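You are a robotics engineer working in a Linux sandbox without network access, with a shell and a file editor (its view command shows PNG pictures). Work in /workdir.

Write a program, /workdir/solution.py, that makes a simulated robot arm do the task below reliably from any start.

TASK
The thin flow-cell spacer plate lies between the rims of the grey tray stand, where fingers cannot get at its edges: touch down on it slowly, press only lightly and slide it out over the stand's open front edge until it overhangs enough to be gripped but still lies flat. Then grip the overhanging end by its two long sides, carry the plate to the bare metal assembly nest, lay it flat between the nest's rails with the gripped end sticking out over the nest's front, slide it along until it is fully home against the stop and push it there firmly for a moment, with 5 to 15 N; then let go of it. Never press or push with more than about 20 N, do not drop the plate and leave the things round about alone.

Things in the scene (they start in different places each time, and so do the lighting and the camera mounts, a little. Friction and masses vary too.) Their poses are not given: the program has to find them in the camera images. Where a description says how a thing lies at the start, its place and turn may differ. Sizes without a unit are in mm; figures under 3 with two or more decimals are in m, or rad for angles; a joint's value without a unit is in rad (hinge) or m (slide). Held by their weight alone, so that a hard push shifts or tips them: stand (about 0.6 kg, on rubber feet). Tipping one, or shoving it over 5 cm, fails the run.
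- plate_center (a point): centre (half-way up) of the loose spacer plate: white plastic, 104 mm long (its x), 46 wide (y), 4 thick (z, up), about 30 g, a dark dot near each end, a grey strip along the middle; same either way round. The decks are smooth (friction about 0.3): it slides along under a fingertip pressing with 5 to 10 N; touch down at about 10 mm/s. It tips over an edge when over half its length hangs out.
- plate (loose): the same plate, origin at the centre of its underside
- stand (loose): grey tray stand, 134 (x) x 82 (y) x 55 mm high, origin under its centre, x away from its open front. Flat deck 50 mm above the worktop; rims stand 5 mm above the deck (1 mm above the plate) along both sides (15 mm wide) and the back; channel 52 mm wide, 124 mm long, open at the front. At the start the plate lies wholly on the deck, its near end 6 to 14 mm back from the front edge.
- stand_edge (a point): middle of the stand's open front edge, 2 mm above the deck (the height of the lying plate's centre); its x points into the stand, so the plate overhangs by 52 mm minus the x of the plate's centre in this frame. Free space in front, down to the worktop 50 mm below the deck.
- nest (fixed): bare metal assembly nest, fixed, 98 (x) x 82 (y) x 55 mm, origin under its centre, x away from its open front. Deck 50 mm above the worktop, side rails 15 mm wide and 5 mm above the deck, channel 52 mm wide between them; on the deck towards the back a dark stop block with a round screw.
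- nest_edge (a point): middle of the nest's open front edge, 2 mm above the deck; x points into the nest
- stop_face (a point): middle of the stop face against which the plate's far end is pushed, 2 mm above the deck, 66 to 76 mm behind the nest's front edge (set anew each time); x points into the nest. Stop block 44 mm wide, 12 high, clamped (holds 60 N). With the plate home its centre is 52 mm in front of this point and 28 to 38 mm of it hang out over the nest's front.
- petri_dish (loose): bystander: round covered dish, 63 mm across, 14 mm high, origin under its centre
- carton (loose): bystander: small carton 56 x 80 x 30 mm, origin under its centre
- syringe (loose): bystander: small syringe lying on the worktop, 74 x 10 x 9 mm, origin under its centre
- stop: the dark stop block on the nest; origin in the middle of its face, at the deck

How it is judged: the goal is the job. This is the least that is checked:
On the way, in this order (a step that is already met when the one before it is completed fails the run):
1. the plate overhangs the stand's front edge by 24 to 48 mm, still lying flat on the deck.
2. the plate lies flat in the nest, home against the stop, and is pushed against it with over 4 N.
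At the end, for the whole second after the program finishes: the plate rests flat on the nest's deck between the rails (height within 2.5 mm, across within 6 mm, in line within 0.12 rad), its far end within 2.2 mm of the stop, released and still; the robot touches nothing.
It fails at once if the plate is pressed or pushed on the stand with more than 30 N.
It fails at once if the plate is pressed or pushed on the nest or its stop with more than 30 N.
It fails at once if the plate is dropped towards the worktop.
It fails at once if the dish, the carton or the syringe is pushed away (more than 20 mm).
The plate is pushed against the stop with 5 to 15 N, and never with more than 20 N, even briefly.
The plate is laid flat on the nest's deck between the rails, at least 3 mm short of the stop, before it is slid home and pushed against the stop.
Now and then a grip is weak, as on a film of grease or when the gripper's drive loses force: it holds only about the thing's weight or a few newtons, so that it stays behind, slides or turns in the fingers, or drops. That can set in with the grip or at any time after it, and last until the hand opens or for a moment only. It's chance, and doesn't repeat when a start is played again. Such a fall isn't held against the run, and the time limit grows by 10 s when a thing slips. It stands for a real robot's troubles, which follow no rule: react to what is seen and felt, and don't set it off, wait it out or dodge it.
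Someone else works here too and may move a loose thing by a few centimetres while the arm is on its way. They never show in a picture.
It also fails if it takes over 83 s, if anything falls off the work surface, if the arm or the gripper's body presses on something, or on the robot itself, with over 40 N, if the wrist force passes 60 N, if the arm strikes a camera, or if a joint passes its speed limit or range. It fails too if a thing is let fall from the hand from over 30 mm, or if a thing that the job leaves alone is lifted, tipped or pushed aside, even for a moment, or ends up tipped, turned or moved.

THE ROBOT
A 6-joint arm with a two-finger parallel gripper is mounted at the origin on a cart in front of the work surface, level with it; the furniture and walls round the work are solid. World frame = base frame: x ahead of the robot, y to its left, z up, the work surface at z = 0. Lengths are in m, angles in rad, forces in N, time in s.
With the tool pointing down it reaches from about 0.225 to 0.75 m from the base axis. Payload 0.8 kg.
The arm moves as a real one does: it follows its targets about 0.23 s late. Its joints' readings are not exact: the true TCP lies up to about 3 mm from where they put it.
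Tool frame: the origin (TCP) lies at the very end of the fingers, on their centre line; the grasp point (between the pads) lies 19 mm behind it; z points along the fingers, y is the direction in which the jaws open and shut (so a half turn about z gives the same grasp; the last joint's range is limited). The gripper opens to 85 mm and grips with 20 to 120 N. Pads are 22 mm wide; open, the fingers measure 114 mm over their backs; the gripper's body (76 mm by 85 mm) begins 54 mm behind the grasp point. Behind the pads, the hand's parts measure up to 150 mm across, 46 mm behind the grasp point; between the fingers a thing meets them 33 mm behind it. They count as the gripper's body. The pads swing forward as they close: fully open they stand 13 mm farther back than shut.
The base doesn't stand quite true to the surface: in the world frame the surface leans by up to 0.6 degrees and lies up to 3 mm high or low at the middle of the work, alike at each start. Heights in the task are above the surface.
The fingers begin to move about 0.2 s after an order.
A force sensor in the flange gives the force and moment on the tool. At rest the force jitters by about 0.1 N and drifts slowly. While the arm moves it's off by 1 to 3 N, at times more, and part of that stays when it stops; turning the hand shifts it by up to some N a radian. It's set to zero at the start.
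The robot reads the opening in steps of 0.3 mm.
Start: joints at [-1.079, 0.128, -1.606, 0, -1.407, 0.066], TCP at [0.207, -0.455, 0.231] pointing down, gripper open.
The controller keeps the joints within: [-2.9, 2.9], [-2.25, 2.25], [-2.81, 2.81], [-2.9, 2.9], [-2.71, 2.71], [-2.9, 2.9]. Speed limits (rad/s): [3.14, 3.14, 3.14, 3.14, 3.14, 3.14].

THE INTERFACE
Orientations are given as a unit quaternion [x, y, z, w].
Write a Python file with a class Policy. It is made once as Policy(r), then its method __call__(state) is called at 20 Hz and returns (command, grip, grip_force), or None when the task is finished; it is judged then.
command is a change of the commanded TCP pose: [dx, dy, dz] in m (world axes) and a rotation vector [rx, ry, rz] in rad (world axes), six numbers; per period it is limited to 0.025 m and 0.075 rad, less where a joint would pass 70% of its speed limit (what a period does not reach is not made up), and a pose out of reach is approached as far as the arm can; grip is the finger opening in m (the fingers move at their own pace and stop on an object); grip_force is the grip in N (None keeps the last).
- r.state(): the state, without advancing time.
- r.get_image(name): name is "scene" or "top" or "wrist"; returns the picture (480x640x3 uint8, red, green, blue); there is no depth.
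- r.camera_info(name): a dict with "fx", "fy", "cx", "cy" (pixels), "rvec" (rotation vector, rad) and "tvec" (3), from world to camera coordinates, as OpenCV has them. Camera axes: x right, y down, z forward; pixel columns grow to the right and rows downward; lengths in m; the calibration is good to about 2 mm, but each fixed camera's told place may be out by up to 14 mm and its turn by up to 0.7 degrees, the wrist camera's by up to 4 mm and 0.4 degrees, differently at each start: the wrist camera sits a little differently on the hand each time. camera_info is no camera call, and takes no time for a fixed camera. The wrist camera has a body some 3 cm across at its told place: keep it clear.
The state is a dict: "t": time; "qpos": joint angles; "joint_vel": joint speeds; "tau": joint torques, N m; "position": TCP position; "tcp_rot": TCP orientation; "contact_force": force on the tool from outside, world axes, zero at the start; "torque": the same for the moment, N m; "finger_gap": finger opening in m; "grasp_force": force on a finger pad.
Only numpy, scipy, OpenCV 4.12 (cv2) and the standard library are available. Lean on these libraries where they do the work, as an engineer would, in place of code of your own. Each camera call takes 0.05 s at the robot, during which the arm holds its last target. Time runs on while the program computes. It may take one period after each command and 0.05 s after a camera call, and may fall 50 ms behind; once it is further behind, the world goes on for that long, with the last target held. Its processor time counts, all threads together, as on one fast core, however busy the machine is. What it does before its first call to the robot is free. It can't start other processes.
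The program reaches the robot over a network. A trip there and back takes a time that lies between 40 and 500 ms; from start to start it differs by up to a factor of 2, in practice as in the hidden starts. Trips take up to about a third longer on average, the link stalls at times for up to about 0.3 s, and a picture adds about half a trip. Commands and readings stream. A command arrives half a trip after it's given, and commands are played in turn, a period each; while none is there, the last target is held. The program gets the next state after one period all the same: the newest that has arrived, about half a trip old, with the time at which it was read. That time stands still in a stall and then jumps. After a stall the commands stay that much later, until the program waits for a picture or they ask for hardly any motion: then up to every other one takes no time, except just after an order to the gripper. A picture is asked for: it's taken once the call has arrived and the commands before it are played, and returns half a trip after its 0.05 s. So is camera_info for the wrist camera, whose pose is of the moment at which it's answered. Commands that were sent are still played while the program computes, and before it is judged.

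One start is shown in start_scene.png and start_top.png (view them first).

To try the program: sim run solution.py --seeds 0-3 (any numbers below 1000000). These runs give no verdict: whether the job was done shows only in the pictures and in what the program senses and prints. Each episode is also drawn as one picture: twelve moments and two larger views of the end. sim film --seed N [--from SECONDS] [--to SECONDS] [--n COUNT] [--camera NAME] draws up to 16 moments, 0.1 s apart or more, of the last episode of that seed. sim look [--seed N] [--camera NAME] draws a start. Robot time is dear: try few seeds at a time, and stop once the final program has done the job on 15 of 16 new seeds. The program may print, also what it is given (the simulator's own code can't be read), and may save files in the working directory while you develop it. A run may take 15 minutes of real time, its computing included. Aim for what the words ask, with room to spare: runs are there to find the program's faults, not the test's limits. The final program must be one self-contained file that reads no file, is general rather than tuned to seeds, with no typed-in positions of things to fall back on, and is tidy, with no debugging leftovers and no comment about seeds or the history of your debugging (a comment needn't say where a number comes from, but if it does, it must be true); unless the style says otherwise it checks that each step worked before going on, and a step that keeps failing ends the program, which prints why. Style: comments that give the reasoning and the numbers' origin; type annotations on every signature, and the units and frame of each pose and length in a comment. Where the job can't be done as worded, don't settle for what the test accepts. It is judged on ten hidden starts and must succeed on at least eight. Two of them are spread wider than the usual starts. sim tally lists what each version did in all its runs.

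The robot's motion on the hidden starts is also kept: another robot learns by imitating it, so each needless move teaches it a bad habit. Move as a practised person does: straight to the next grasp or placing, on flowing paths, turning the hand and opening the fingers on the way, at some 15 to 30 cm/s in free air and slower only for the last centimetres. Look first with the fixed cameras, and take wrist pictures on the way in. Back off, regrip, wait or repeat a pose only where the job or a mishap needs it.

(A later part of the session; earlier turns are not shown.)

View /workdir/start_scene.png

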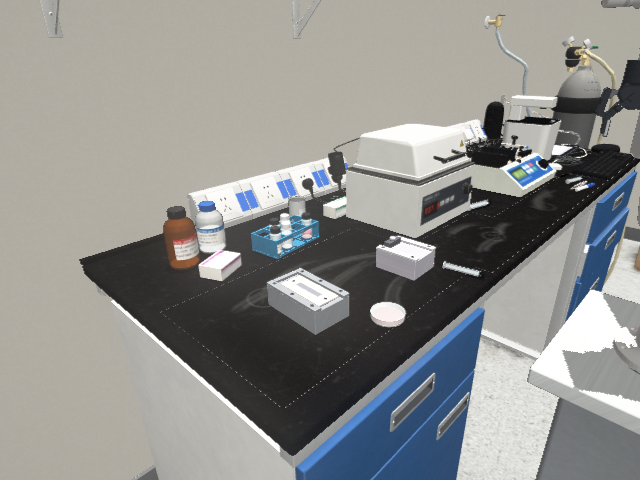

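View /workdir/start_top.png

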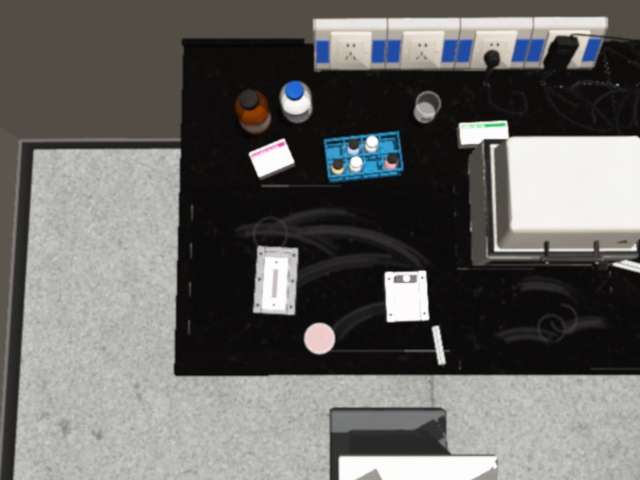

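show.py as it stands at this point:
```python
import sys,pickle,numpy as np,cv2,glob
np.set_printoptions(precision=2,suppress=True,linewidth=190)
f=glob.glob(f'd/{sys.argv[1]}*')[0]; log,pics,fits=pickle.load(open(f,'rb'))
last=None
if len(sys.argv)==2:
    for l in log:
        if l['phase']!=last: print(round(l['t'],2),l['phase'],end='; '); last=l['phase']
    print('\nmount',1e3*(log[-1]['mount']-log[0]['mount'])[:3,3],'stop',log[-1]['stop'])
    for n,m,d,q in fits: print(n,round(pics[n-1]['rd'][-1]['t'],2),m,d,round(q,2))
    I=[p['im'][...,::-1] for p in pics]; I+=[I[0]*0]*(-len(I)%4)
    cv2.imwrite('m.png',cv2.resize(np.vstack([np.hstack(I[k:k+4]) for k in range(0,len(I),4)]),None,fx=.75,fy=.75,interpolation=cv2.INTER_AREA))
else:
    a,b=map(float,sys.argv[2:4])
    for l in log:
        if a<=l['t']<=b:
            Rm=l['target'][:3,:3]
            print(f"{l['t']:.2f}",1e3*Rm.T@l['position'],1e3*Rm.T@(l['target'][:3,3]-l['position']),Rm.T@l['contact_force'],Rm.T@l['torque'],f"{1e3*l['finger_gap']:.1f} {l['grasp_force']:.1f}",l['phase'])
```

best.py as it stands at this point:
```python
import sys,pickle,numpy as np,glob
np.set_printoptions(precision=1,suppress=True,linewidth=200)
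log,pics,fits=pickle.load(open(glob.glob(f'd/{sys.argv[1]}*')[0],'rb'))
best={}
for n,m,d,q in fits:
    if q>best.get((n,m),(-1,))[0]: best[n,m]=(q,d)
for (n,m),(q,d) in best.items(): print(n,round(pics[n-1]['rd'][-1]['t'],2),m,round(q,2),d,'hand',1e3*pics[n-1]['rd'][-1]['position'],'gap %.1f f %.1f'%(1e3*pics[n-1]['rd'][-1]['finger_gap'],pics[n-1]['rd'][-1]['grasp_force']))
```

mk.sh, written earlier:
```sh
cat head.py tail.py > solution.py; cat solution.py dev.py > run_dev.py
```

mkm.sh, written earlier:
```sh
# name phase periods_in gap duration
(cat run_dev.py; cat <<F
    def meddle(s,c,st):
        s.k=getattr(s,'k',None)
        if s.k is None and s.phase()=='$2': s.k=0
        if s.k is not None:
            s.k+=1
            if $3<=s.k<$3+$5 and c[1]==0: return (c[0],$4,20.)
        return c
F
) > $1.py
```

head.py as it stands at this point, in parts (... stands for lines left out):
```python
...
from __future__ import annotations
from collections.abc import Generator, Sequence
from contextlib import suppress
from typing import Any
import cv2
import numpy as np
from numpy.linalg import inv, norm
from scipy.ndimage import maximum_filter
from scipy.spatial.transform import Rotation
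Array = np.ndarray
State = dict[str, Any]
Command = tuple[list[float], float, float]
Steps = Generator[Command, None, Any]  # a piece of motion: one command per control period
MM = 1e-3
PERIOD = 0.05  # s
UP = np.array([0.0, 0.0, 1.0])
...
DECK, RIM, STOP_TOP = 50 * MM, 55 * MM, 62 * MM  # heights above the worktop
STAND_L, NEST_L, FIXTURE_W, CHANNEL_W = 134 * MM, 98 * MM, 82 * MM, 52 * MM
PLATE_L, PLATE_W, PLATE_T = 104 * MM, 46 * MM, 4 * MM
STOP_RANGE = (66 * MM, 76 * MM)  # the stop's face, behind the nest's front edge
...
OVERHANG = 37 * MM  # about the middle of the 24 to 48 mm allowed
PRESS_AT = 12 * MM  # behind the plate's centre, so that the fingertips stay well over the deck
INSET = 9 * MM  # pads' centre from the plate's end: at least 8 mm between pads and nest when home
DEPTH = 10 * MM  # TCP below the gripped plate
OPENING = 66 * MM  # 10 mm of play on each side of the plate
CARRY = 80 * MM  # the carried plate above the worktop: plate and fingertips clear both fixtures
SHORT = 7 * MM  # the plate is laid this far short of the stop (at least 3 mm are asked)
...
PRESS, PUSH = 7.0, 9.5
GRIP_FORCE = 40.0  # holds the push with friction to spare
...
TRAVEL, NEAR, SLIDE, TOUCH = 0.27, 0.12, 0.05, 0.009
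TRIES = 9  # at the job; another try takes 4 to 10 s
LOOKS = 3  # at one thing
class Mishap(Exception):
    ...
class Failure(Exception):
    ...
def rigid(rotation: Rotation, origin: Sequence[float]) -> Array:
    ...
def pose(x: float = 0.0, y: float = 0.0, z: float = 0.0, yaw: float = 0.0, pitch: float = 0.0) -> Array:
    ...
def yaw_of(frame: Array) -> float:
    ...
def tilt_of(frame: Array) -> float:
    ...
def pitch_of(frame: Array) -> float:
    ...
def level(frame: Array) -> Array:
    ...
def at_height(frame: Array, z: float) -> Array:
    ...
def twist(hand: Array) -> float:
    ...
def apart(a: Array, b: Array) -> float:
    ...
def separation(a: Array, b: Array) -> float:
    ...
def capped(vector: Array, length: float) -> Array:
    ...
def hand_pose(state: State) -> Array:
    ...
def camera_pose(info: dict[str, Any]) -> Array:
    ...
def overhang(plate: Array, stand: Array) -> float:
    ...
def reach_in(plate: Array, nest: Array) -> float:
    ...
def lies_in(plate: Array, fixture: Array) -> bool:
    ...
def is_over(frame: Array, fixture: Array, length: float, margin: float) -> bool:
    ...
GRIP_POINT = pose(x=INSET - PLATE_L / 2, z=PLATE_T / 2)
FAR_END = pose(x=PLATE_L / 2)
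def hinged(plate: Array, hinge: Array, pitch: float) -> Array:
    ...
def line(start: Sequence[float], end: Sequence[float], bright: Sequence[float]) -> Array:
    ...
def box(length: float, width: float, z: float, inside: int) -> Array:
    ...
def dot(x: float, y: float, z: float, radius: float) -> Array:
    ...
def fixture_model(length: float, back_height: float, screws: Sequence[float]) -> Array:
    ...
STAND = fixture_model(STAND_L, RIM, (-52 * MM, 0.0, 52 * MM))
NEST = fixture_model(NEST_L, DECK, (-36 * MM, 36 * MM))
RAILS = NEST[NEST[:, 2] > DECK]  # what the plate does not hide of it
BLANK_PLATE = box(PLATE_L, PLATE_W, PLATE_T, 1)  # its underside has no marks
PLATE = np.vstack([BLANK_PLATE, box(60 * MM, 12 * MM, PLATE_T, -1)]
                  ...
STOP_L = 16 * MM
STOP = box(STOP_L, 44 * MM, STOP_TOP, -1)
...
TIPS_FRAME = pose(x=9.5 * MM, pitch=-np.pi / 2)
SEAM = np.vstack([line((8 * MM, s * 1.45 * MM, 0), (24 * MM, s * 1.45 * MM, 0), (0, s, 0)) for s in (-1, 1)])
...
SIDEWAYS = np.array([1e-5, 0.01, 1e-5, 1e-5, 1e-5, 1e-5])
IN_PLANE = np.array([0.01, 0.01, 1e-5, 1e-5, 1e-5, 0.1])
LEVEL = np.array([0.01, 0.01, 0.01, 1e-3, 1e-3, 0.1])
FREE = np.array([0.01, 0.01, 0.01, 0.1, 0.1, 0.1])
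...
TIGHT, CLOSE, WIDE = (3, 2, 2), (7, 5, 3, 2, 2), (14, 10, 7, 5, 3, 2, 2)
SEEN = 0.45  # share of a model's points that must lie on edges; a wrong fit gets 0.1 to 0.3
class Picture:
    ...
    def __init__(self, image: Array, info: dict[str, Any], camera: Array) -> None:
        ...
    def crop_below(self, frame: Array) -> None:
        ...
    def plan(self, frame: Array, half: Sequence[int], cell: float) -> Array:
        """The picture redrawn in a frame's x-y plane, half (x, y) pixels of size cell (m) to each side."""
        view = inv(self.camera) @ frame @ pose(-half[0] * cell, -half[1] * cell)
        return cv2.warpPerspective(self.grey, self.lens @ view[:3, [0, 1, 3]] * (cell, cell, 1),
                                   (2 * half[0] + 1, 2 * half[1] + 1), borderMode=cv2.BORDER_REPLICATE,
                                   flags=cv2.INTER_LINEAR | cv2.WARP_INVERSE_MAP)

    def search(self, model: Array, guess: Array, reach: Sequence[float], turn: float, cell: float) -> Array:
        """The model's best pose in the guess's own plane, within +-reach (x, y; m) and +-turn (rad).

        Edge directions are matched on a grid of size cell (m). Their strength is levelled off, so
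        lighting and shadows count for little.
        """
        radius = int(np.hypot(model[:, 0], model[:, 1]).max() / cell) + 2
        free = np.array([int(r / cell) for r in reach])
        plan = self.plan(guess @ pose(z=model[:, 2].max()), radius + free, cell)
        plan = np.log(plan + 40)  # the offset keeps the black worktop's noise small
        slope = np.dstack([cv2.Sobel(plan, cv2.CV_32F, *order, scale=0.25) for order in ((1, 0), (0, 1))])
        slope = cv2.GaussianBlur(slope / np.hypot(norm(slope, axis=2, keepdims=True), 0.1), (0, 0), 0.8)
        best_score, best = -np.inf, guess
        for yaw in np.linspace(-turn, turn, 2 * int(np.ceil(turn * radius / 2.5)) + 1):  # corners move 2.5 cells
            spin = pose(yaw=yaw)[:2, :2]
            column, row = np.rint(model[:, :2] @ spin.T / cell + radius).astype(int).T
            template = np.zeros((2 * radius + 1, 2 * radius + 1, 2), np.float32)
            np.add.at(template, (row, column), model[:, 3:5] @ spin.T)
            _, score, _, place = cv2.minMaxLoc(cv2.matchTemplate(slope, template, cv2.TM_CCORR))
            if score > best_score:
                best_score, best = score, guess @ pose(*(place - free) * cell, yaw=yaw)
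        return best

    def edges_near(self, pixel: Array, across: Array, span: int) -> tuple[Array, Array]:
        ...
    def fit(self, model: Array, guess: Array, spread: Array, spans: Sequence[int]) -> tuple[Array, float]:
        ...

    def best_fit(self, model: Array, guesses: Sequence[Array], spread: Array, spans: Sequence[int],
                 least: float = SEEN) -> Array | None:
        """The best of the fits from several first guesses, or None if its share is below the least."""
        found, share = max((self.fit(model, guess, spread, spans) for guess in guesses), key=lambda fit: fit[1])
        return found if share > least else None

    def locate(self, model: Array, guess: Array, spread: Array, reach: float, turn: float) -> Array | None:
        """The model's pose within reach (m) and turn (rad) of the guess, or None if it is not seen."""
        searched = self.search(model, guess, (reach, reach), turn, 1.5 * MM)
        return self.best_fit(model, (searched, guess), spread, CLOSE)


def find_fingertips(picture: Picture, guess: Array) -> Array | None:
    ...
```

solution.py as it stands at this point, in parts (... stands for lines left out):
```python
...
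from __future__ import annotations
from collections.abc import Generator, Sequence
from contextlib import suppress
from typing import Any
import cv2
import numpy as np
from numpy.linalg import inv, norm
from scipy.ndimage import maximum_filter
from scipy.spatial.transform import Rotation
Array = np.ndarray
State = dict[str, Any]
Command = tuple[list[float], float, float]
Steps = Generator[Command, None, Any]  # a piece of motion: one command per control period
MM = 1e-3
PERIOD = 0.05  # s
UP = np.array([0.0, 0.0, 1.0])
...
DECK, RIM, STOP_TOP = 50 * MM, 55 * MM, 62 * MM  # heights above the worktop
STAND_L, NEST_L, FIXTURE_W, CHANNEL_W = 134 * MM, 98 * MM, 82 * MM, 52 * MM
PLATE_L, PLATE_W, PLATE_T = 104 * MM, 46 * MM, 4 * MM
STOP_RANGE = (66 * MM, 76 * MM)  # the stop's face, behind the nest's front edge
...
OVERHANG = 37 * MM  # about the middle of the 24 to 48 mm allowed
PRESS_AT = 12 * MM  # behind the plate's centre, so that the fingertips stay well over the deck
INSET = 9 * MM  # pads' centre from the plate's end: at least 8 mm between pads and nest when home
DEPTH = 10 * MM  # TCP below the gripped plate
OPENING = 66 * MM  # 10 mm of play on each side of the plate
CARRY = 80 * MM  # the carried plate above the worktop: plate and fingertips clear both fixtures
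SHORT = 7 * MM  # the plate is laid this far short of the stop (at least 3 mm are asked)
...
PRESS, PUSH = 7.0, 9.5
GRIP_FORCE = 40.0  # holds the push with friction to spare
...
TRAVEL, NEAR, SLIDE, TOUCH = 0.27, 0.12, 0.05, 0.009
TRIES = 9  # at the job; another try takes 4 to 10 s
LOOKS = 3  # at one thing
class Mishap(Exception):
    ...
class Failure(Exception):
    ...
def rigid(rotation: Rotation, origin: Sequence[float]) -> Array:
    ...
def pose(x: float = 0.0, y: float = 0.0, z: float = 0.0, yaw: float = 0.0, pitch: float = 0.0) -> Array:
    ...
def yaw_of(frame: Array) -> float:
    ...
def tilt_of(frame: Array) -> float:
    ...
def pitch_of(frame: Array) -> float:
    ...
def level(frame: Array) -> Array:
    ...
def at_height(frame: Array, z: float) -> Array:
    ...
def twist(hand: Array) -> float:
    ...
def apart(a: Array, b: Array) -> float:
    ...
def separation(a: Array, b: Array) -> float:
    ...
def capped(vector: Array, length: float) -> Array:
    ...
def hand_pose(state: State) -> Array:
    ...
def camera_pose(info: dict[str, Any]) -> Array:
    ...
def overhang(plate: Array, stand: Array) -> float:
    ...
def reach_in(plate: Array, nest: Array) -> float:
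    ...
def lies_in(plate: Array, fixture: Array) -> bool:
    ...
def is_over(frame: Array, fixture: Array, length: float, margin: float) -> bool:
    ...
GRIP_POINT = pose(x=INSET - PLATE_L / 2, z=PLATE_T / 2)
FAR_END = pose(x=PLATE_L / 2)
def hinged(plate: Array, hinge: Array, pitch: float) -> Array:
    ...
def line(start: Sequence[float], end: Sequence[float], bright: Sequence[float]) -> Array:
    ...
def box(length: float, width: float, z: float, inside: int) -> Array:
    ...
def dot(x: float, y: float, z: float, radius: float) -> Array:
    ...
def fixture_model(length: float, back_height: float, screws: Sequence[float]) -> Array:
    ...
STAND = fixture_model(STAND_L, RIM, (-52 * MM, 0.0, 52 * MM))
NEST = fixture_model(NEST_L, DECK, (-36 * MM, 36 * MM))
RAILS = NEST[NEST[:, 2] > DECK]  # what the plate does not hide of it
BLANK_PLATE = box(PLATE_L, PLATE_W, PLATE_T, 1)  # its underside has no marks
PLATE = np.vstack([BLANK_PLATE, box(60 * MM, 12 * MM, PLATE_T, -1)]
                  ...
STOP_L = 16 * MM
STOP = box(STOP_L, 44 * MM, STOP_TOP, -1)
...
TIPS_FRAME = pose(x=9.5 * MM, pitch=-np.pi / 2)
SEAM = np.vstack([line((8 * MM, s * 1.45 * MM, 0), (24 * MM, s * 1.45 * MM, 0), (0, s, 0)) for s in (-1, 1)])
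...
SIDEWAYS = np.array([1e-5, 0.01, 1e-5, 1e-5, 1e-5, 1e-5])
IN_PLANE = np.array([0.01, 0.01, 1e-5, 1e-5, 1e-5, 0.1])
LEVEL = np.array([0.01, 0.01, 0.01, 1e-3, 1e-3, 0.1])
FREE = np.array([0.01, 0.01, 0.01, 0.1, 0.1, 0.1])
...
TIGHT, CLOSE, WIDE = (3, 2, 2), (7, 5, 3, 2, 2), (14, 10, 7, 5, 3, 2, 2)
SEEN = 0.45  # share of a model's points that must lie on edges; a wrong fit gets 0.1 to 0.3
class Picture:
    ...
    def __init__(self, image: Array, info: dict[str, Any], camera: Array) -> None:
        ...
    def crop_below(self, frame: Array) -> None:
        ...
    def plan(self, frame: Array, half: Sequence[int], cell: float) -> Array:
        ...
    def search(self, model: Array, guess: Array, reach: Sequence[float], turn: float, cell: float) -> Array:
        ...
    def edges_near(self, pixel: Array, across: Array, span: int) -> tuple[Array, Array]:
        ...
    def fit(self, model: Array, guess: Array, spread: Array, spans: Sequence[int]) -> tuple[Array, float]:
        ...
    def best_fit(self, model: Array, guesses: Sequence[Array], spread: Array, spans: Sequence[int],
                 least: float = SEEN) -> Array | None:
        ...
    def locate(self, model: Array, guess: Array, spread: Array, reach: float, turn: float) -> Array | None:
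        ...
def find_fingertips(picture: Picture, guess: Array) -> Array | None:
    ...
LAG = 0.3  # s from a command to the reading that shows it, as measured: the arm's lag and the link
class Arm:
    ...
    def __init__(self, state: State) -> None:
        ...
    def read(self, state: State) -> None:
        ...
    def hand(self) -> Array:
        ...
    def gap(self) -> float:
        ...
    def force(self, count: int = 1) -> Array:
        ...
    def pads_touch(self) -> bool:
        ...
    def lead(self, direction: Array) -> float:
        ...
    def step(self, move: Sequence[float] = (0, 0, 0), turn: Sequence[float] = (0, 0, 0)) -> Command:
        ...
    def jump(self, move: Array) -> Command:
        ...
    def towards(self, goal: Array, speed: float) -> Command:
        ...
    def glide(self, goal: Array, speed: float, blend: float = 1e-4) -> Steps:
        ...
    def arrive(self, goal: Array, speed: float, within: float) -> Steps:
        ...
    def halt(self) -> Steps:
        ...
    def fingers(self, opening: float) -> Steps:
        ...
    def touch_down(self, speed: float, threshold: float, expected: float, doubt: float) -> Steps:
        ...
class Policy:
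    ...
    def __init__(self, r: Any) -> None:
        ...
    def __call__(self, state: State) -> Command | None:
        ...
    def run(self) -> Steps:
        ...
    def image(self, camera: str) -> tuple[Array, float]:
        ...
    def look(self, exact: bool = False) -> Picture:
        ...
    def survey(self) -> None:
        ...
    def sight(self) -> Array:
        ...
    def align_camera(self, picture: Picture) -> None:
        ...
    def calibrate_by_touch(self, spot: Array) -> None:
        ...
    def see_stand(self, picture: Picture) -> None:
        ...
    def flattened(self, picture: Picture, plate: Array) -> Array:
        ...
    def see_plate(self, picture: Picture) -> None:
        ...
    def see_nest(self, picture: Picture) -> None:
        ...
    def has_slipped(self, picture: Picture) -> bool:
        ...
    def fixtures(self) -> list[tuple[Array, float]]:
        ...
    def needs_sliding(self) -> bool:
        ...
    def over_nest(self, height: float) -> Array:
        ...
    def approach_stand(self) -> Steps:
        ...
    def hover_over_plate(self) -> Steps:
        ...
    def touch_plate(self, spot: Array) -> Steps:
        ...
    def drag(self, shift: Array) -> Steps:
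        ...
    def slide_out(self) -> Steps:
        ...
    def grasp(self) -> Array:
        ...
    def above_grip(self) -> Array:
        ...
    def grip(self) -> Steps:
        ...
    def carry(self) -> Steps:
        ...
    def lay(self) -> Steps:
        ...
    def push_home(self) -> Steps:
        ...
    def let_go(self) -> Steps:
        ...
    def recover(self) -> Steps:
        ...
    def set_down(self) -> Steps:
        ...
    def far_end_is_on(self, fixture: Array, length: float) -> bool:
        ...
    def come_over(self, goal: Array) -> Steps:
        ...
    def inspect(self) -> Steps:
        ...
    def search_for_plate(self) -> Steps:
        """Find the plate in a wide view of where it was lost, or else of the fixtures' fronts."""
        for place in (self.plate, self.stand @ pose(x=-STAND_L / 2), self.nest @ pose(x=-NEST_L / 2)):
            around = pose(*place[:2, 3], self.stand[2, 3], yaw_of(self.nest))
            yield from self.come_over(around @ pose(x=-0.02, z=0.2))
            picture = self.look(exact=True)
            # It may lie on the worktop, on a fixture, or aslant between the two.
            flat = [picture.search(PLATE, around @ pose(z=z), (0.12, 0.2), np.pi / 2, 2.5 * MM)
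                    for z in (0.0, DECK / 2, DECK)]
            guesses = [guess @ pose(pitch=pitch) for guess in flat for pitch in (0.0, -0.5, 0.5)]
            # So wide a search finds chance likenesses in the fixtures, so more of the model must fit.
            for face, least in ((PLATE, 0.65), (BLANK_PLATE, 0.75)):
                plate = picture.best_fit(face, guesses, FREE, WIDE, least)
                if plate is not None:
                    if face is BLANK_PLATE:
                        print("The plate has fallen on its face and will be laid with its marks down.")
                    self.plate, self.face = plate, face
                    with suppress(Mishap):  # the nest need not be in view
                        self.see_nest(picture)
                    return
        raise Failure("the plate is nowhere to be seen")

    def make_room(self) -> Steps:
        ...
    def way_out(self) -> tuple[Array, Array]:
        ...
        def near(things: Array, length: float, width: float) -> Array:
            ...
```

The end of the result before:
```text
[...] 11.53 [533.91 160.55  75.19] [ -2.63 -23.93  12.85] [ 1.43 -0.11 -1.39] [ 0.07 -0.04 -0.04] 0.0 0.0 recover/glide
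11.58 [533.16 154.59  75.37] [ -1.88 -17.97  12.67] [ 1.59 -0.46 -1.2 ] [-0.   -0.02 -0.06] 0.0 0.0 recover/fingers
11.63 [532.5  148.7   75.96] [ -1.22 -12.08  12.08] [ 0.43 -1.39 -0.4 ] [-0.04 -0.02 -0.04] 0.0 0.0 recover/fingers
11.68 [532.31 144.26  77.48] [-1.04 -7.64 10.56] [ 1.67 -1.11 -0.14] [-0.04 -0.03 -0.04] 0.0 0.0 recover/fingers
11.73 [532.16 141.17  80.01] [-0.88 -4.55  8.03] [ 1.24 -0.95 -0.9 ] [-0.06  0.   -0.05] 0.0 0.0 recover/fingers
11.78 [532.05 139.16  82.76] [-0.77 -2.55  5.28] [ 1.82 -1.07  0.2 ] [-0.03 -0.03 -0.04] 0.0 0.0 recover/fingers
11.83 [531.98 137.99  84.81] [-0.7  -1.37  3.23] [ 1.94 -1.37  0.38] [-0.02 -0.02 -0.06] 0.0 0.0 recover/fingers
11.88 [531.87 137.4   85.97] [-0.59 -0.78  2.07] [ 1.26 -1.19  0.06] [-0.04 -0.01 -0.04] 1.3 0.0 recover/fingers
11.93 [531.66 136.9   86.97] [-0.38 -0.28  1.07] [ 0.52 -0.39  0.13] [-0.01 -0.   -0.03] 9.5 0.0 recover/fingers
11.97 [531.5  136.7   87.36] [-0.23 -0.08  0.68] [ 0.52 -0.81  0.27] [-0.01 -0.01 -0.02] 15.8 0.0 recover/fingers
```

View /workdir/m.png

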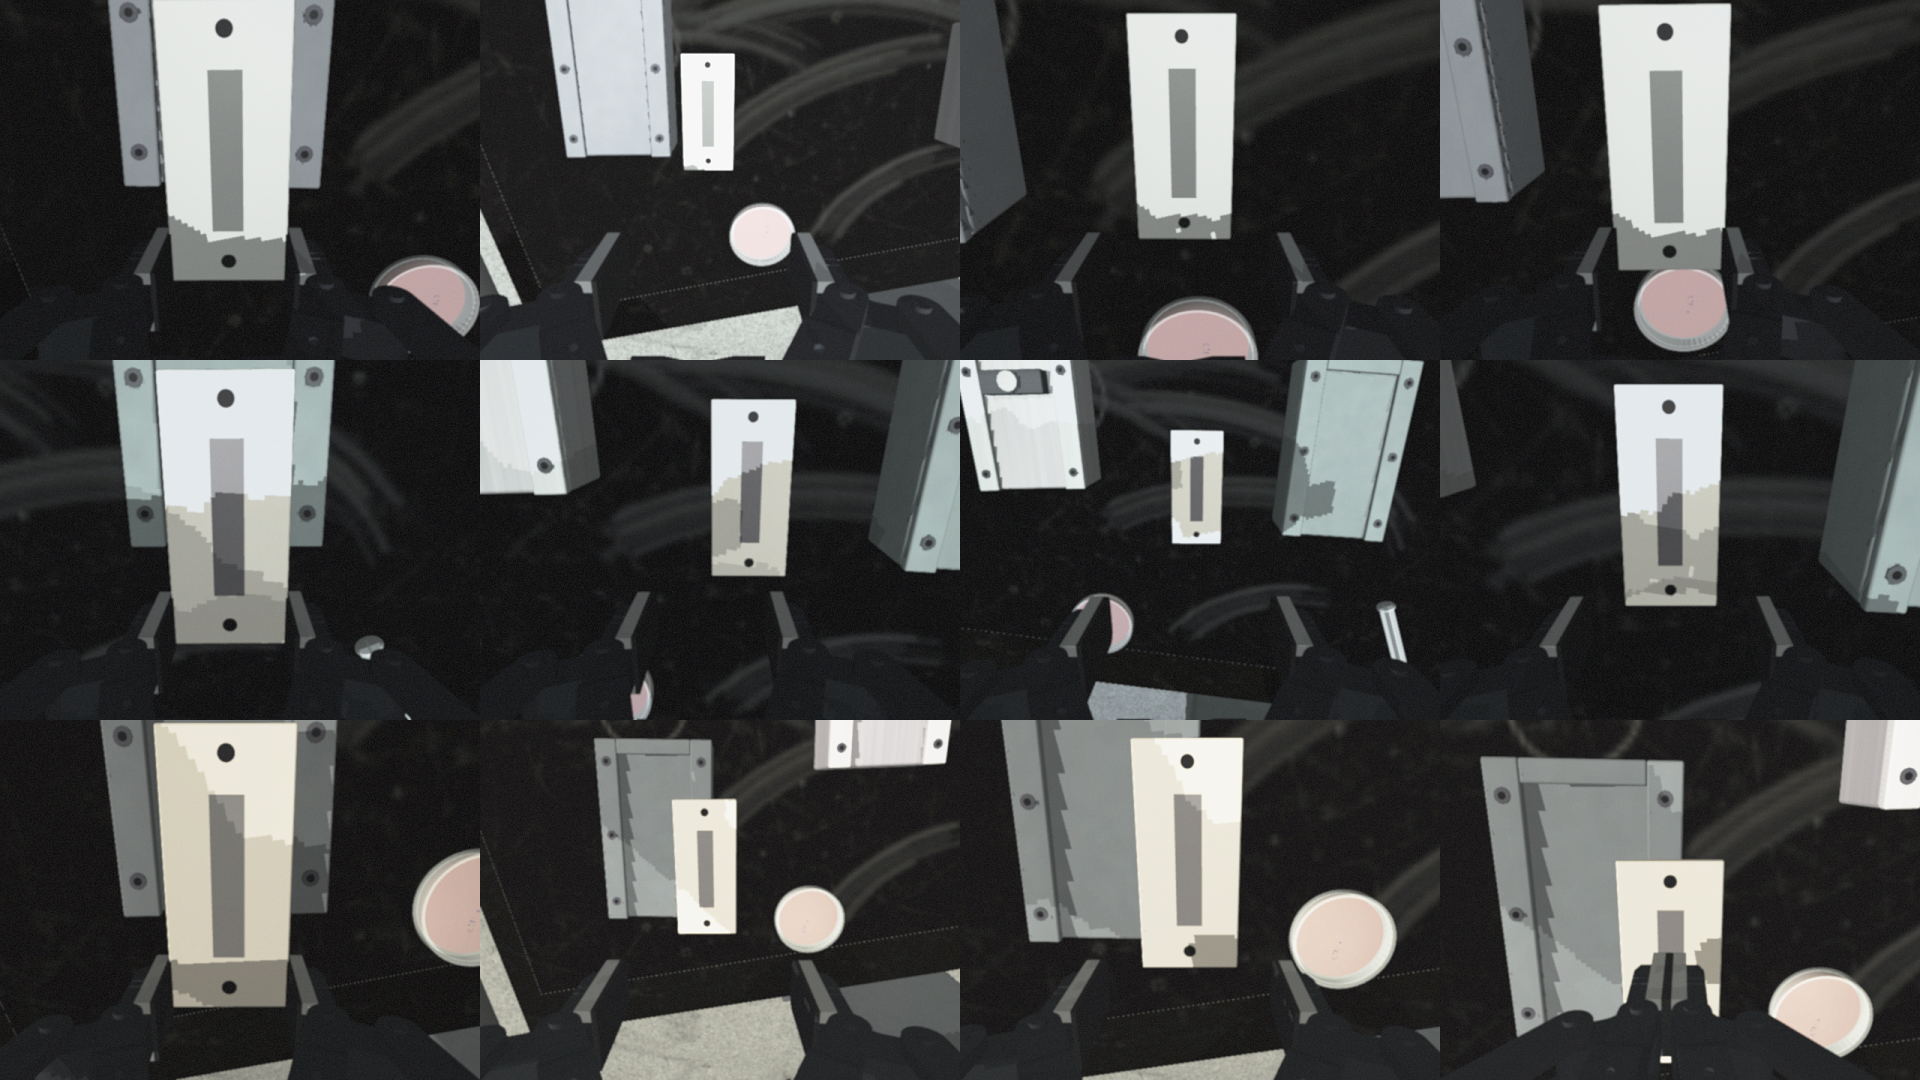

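```bash
cd /workdir; python3 - <<'E'
def sub(s,a,b):
    assert s.count(a)==1,(s.count(a),a); return s.replace(a,b)
h=open('head.py').read(); t=open('tail.py').read()
t=sub(t,'''                    with suppress(Mishap):  # the nest need not be in view
                        self.see_nest(picture)
''','''                    nest = picture.locate(RAILS, self.nest, LEVEL, 50 * MM, 0.06, least=0.8)
                    if nest is not None:  # it need not be in view
                        self.nest = at_height(level(nest), self.nest[2, 3])
''')
t=sub(t,'''            yield from self.come_over(around @ pose(x=-0.02, z=0.2))
''','''            vantage = around @ pose(x=-0.02, z=0.2)
            yield from self.come_over(vantage)
            yield from self.arm.arrive(vantage, NEAR, within=3 * MM)  # for a sharp picture
''')
h=sub(h,'''turn: float) -> Array | None:
        """The model's pose within reach''','''turn: float,
               least: float = SEEN) -> Array | None:
        """The model's pose within reach''')
h=sub(h,"spread, CLOSE)","spread, CLOSE, least)")
open('head.py','w').write(h); open('tail.py','w').write(t)
E
sh mk.sh; sh mkm.sh m_swing carry/glide 4 0.04597 28
cat >> m_swing.py <<'E'
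    def survey(s):
        super().survey(); d=pose(0.025,-0.035); s.stand=d@s.stand@pose(yaw=.15); s.plate=s.stand @ pose(x=-.005, z=DECK)
E
sim run m_swing.py --seeds 19; sim run m_swing.py --seeds 24
```

```text
seed 19: ran (24.52 s, 0.49 s of it while the program computed)
  peaks (forces smoothed over 0.04 s; joint_speed as a share of its limit): {'wrist_N': 12.13, 'joint_speed': 0.19}
  printed:
    Try 1: the plate swung down in the fingers.
    final True 0.0721647774656802 0.07131203407045686 0.07132569944335374
    The plate is home.
    d/r026_99755.pkl
seed 19 drawn, picture: /workdir/pics/film_27_19.png
1 run
seed 24: ran (32.44 s, 0.77 s of it while the program computed)
  peaks (forces smoothed over 0.04 s; joint_speed as a share of its limit): {'wrist_N': 14.77, 'joint_speed': 0.3}
  printed:
    Try 1: the plate swung down in the fingers.
    Try 2: the plate slipped out of the fingers.
    final True 0.06610946285422395 0.06613752031090461 0.066
    The plate is home.
    d/r027_25080.pkl
seed 24 drawn, picture: /workdir/pics/film_28_24.png
1 run
```

```bash
cd /workdir; for r in r026 r027; do python3 show.py $r | head -1; python3 best.py $r | tail -n +4; cp m.png m_$r.png; done; python3 -c "
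import cv2,numpy as np
cv2.imwrite('m.png',np.vstack([cv2.imread(f'm_r02{k}.png')[360:1080] for k in (6,7)]))"
```

View /workdir/m.png

```text
0.03 approach_stand/glide; 2.27 approach_stand/arrive; 3.17 slide_out/hover_over_plate/arrive; 4.24 slide_out/touch_plate/glide; 4.51 slide_out/touch_plate/touch_down; 5.61 slide_out/drag; 7.11 slide_out/drag/glide; 7.26 slide_out/arrive; 7.96 grip/arrive; 8.79 grip/fingers; 9.34 carry/arrive; 9.69 carry/glide; 11.32 recover/halt; 11.68 recover/set_down/arrive; 15.4 recover/set_down/glide; 17.7 recover/set_down/arrive; 18.05 recover/fingers; 18.45 recover/inspect/arrive; 19.05 grip/arrive; 19.72 grip/fingers; 20.27 push_home; 22.02 let_go/fingers; 22.42 let_go/arrive; 22.97 ; 
2 3.43 seam 1.0 [ 607.3  -41.9  132.9 -155.3  -90.   151.8] hand [605.7 -41.  128.6] gap 0.0 f 0.0
2 3.43 stand 0.49 [575.9 -21.5   3.4 -12.1  -0.   -0. ] hand [605.7 -41.  128.6] gap 0.0 f 0.0
2 3.43 plate 0.49 [575.2 -18.8  53.4 -12.7  -0.    0. ] hand [605.7 -41.  128.6] gap 0.0 f 0.0
3 4.35 stand 0.92 [577.6 -20.5   2.7 -12.4  -0.    0. ] hand [588.6 -22.9  73.7] gap 0.0 f 0.0
4 8.23 stand 0.66 [578.7 -20.1   4.3 -12.3  -0.    0. ] hand [487.9   1.9  77.2] gap 66.0 f 0.0
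4 8.23 plate 1.0 [529.9  -7.7  54.1 -12.5  -0.1  -0.9] hand [487.9   1.9  77.2] gap 66.0 f 0.0
5 9.82 plate 0.91 [528.6  -8.3  66.6 -12.4   0.2  -0.7] hand [488.    1.2  65.3] gap 44.4 f 40.8
6 11.45 plate 0.91 [482.  321.8  48.5   0.7  60.8  -0.7] hand [461.7 340.5  77.8] gap 46.0 f 1.2
7 12.32 plate 0.82 [481.4 339.6  49.2   0.6  60.3  -0.6] hand [461.9 340.4  78.4] gap 44.2 f 40.7
8 14.65 plate 0.74 [520.9 437.6 141.2   0.9  60.2  -0.8] hand [502.  438.1 171.1] gap 44.2 f 40.7
8 14.65 nest 0.8 [563.2 410.4   3.2   1.4  -0.    0. ] hand [502.  438.1 171.1] gap 44.2 f 40.7
9 19.22 plate 0.98 [531.  409.1  52.3   1.2   1.2  -0.3] hand [483.7 408.1  75.7] gap 66.0 f 0.0
10 23.13 nest 0.93 [562.7 410.    3.5   1.5  -0.   -0. ] hand [491.5 408.4 104. ] gap 66.0 f 0.0
10 23.13 plate 0.93 [533.9 409.2  53.4   1.5   0.   -0. ] hand [491.5 408.4 104. ] gap 66.0 f 0.0
0.04 approach_stand/glide; 2.28 approach_stand/arrive; 3.02 slide_out/hover_over_plate/arrive; 3.98 slide_out/touch_plate/glide; 4.28 slide_out/touch_plate/touch_down; 5.38 slide_out/drag; 6.83 slide_out/drag/glide; 6.97 slide_out/arrive; 7.67 grip/arrive; 8.38 grip/fingers; 8.94 carry/arrive; 9.34 carry/glide; 10.85 recover/halt; 11.32 recover/fingers; 11.78 recover/search_for_plate/come_over/glide; 11.88 recover/search_for_plate/come_over/arrive; 12.72 recover/search_for_plate/arrive; 12.88 recover/make_room/come_over/arrive; 14.51 recover/make_room/touch_plate/glide; 15.37 recover/make_room/touch_plate/touch_down; 17.02 recover/make_room/drag; 17.96 recover/make_room/drag/glide; 18.12 recover/make_room/come_over/glide; 18.45 recover/make_room/come_over/arrive; 18.81 recover/come_over/arrive; 20.86 recover/inspect/arrive; 22.11 grip/arrive; 22.86 grip/fingers; 23.41 carry/arrive; 24.26 carry/glide; 24.71 carry/arrive; 25.83 lay/arrive; 26.44 lay/glide; 26.58 lay/touch_down; 27.73 lay; 27.78 push_home; 29.93 let_go/fingers; 30.33 let_go/arrive; 30.88 ; 
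2 3.18 seam 0.69 [598.1  -6.9 138.7 -22.7 -90.   31.7] hand [599.6  -6.6 133.3] gap 0.0 f 0.0
2 3.18 stand 0.8 [602.8  18.1   3.1   0.9  -0.    0. ] hand [599.6  -6.6 133.3] gap 0.0 f 0.0
2 3.18 plate 0.95 [600.3  19.   53.1   2.   -0.    0. ] hand [599.6  -6.6 133.3] gap 0.0 f 0.0
3 4.12 stand 0.82 [602.9  17.6   3.2   0.8  -0.   -0. ] hand [612.5  18.3  72.4] gap 0.0 f 0.0
4 7.83 stand 0.7 [604.2  18.9   4.1   0.9   0.   -0. ] hand [512.   16.1  77.3] gap 66.0 f 0.0
4 7.83 plate 1.0 [554.1  17.1  54.2   1.8  -0.1  -0.2] hand [512.   16.1  77.3] gap 66.0 f 0.0
5 9.49 plate 0.88 [552.7  16.5  70.8   2.1  -0.    0.1] hand [511.5  15.4  69.1] gap 44.4 f 40.8
6 11.01 plate 0.91 [463.6 284.9  46.3 -12.6  56.4  -0.7] hand [437.5 309.9  76.7] gap 46.0 f 9.4
7 13.03 plate 0.96 [445.5 292.8   5.7 -54.5  -1.4  -2.8] hand [431.7 337.7 203.5] gap 66.0 f 0.0
7 13.03 nest 0.99 [526.  344.8   5.2 -11.1  -0.   -0. ] hand [431.7 337.7 203.5] gap 66.0 f 0.0
8 22.26 plate 1.0 [424.6 301.6   3.3 -54.8  -0.7   0.2] hand [398.9 337.7  28.4] gap 66.0 f 0.0
9 24.41 plate 0.91 [424.7 301.6  72.  -54.5  -0.1   0.5] hand [400.4 336.6  77.9] gap 43.4 f 40.7
10 24.88 plate 0.9 [439.4 311.1  84.3 -47.9  -0.    0.5] hand [421.  348.7  85. ] gap 43.4 f 40.7
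11 25.98 plate 0.72 [484.7 351.9  74.4 -11.8   1.    0.6] hand [443.3 361.1  75.7] gap 43.4 f 40.7
11 25.98 nest 0.89 [526.2 345.1   3.  -10.5  -0.    0. ] hand [443.3 361.1  75.7] gap 43.4 f 40.7
12 31.04 nest 0.98 [526.1 344.3   2.2 -11.1  -0.    0. ] hand [451.  359.7 111.4] gap 66.0 f 0.0
12 31.04 plate 0.79 [491.9 351.4  51.6 -10.8   0.2   0.6] hand [451.  359.7 111.4] gap 66.0 f 0.0
```

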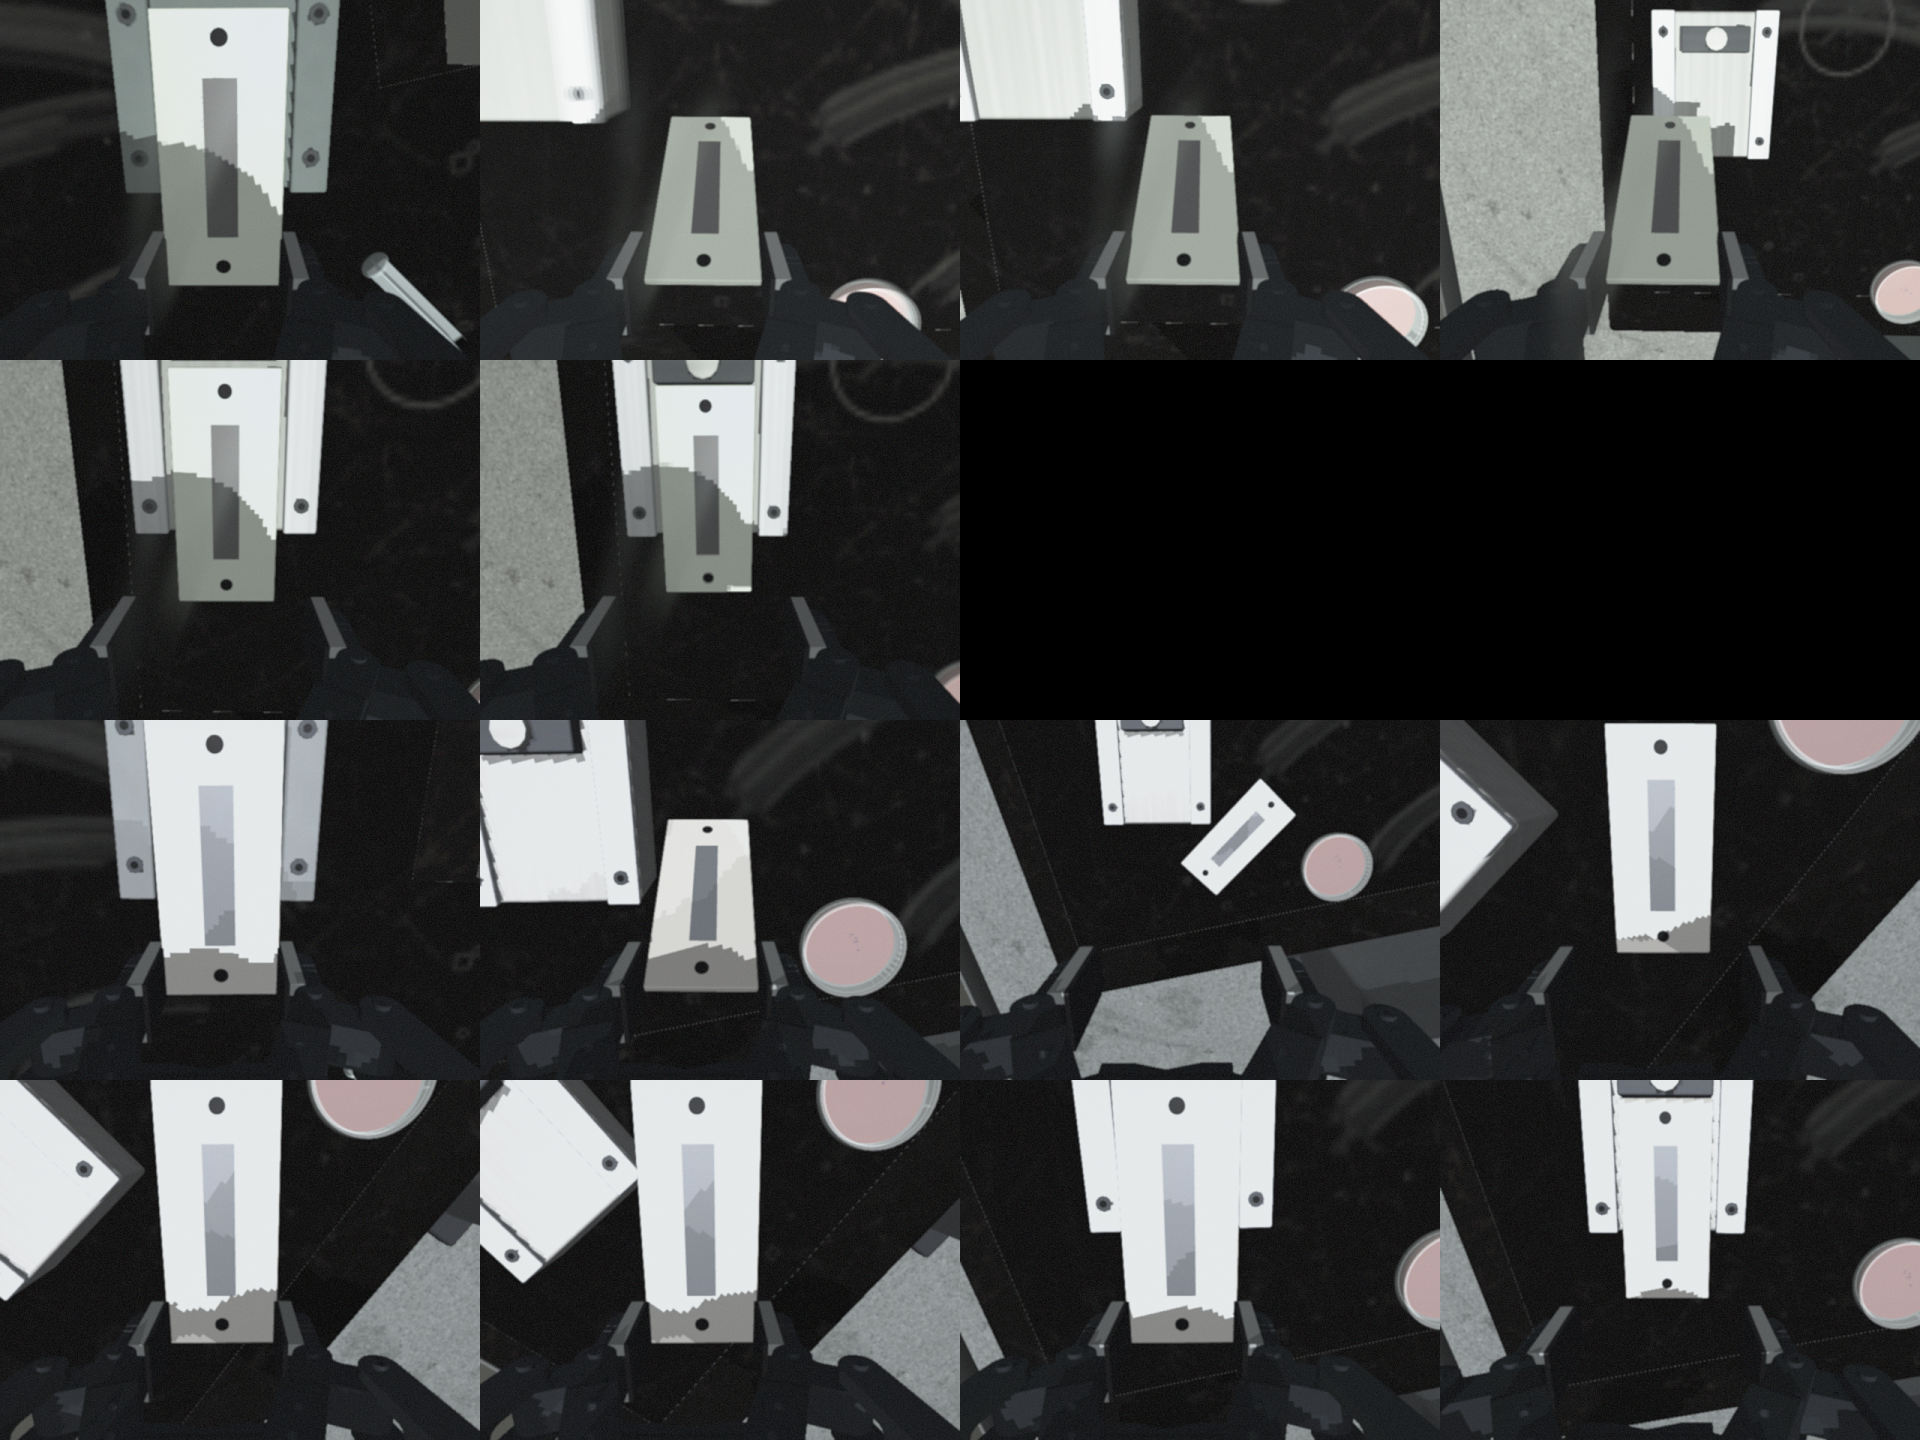

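```bash
cd /workdir; cat > t3.py <<'E'
from solution import *
import pickle,glob
np.set_printoptions(precision=1,suppress=True,linewidth=200)
def P(d): return rigid(Rotation.from_euler('ZYX',d[3:],degrees=True),d[:3]/1e3)
for f in sorted(glob.glob('d/r0*')):
    log,pics,fits=pickle.load(open(f,'rb'))
    def best(n,m): return P(max([(q,d) for k,mm,d,q in fits if k==n and mm==m],key=lambda a:a[0])[1])
    o=[]
    for n in (2,3):
        q=pics[n-1]; mount=[l for l in log if 'touch_down' in l['phase']][0]['mount']
        cam=q['cam']@inv(q['mount'])@mount
        p=Picture(q['im'],q['info'],cam); p.crop_below(cam@inv(mount)@TIPS_FRAME)
        st,sh=p.fit(STAND,level(best(n,'stand')),LEVEL,CLOSE); st=level(st)
        g=st@pose(x=-.005,z=DECK); r=p.search(PLATE,g,(.045,.004),.03,1.5*MM); pl,s=p.fit(PLATE,r,IN_PLANE,CLOSE)
        o+=[round(sh,2),round(s,2),round(overhang(pl,st)*1e3,1),'|']
    # margin of the top search: best nest-template score on the stand vs on the nest
    import solution
    top=Picture(pics[0]['im'],pics[0]['info'],pics[0]['cam']); sc=[]
    ml=cv2.minMaxLoc
    def spy(a): r=ml(a); sc.append(r[1]); return r
    cv2.minMaxLoc=spy; res=[]
    for m in (STAND,NEST):
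        for k in ('stand','nest'):
            sc.clear(); top.search(m,pose(*best(1,k)[:2,3]),(.04,.04),.8,3*MM); res.append(round(max(sc)/len(m),2))
    cv2.minMaxLoc=ml
    print(f[2:-4],*o,res,'A-top',1e3*(best(2,'stand')-best(1,'stand'))[:2,3],'B-A',1e3*(best(3,'stand')-best(2,'stand'))[:2,3])
E
python3 t3.py
```

```text
r002_67884 0.84 0.98 -5.8 | 0.84 0.51 -6.4 | [0.74, 0.46, 0.58, 0.75] A-top [ 15.4 -15.2] B-A [-2.5 -3.2]
r003_37325 0.89 0.91 -6.9 | 0.91 0.84 -7.7 | [0.75, 0.45, 0.59, 0.74] A-top [ 1.8 13.3] B-A [-0.2 -1. ]
r003_37332 0.97 0.98 -11.3 | 0.92 0.94 -11.4 | [0.75, 0.46, 0.55, 0.75] A-top [-8.8 -4.5] B-A [ 0.2 -0.3]
r003_37352 0.92 0.89 -10.4 | 0.87 0.83 -10.4 | [0.74, 0.52, 0.57, 0.75] A-top [10.3 -0.9] B-A [ 1.7 -1.7]
r003_37395 0.89 0.91 -13.9 | 0.87 0.91 -14.2 | [0.76, 0.49, 0.56, 0.73] A-top [ 6.5 -1.6] B-A [ 0.8 -0.1]
r007_51878 0.94 0.99 -6.9 | 0.84 0.92 -7.1 | [0.74, 0.49, 0.57, 0.74] A-top [0.7 2.4] B-A [7.1 1.9]
r007_51896 0.95 0.86 -9.7 | 0.88 0.86 -9.8 | [0.74, 0.45, 0.57, 0.74] A-top [-3.9 -1.9] B-A [5.6 1.4]
r009_20688 0.97 0.95 -11.4 | 0.88 0.94 -11.1 | [0.74, 0.5, 0.57, 0.76] A-top [18.3  1.7] B-A [-0.1 -0.7]
r009_20732 0.94 0.65 -14.0 | 0.88 0.71 -14.0 | [0.77, 0.47, 0.57, 0.75] A-top [ 1.6 -3.7] B-A [-0.3 -1. ]
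r009_20745 0.93 0.96 -9.9 | 0.84 0.99 -9.5 | [0.74, 0.45, 0.57, 0.75] A-top [-9.8 -4.5] B-A [-1.3 -0.9]
r009_20779 0.95 0.8 -10.0 | 0.85 1.0 -10.0 | [0.75, 0.48, 0.57, 0.72] A-top [0.8 5.9] B-A [1.2 0.8]
r011_35898 0.96 0.82 -12.7 | 0.89 1.0 -12.9 | [0.77, 0.46, 0.55, 0.76] A-top [ 2.8 -9.9] B-A [ 0.8 -0.1]
r013_38475 0.94 0.74 -13.8 | 0.86 0.8 -14.4 | [0.74, 0.49, 0.56, 0.71] A-top [-9.7 -8.5] B-A [-0.4 -0.2]
r013_39726 0.97 0.51 -10.7 | 0.81 0.76 -11.2 | [0.78, 0.45, 0.57, 0.77] A-top [  2.8 -12.9] B-A [-0.5 -0.7]
r013_40358 0.85 0.47 -13.3 | 0.89 0.75 -14.0 | [0.73, 0.5, 0.55, 0.74] A-top [ 2.  -6.3] B-A [ 1.5 -0.9]
r017_81131 0.87 1.0 -5.6 | 0.92 0.87 -6.2 | [0.76, 0.5, 0.57, 0.74] A-top [17.4 -7.3] B-A [-1.5 -1. ]
r017_81232 0.93 1.0 -12.3 | 0.87 0.75 -12.6 | [0.77, 0.5, 0.57, 0.75] A-top [ 9.3 11.2] B-A [ 0.3 -0.4]
r019_5588 0.92 0.93 -7.0 | 0.76 0.84 -7.7 | [0.76, 0.48, 0.59, 0.75] A-top [ -0.7 -10. ] B-A [-0.9 -0.4]
r020_66121 0.93 1.0 -12.3 | 0.87 0.76 -12.6 | [0.77, 0.5, 0.57, 0.75] A-top [ 9.3 11.1] B-A [ 0.3 -0.4]
r021_94613 0.87 0.52 -30.0 | 0.87 0.83 -13.6 | [0.75, 0.48, 0.57, 0.77] A-top [-11.7 -17.4] B-A [1.8 0.6]
r021_94640 0.94 1.0 -9.5 | 0.86 0.98 -9.8 | [0.75, 0.49, 0.57, 0.68] A-top [ 3.8 14.8] B-A [-0.3 -0.4]
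r023_78593 0.97 0.99 -11.2 | 0.88 0.61 -11.5 | [0.74, 0.48, 0.56, 0.74] A-top [-12.8 -12.6] B-A [ 0.2 -0.1]
r024_7037 0.94 0.91 -10.3 | 0.86 1.0 -10.6 | [0.75, 0.46, 0.56, 0.72] A-top [4.6 5.7] B-A [-0.5 -0.8]
r025_32531 0.96 0.99 -9.8 | 0.89 1.0 -9.8 | [0.75, 0.48, 0.58, 0.72] A-top [-0.8  8.5] B-A [ 0.7 -0.2]
r026_99755 0.7 0.75 -13.7 | 0.92 0.81 -13.7 | [0.75, 0.48, 0.57, 0.77] A-top [-11.3 -18. ] B-A [1.7 1. ]
r027_25080 0.96 1.0 -12.5 | 0.84 0.91 -12.7 | [0.78, 0.53, 0.58, 0.76] A-top [ 11.8 -18.2] B-A [ 0.  -0.5]
```

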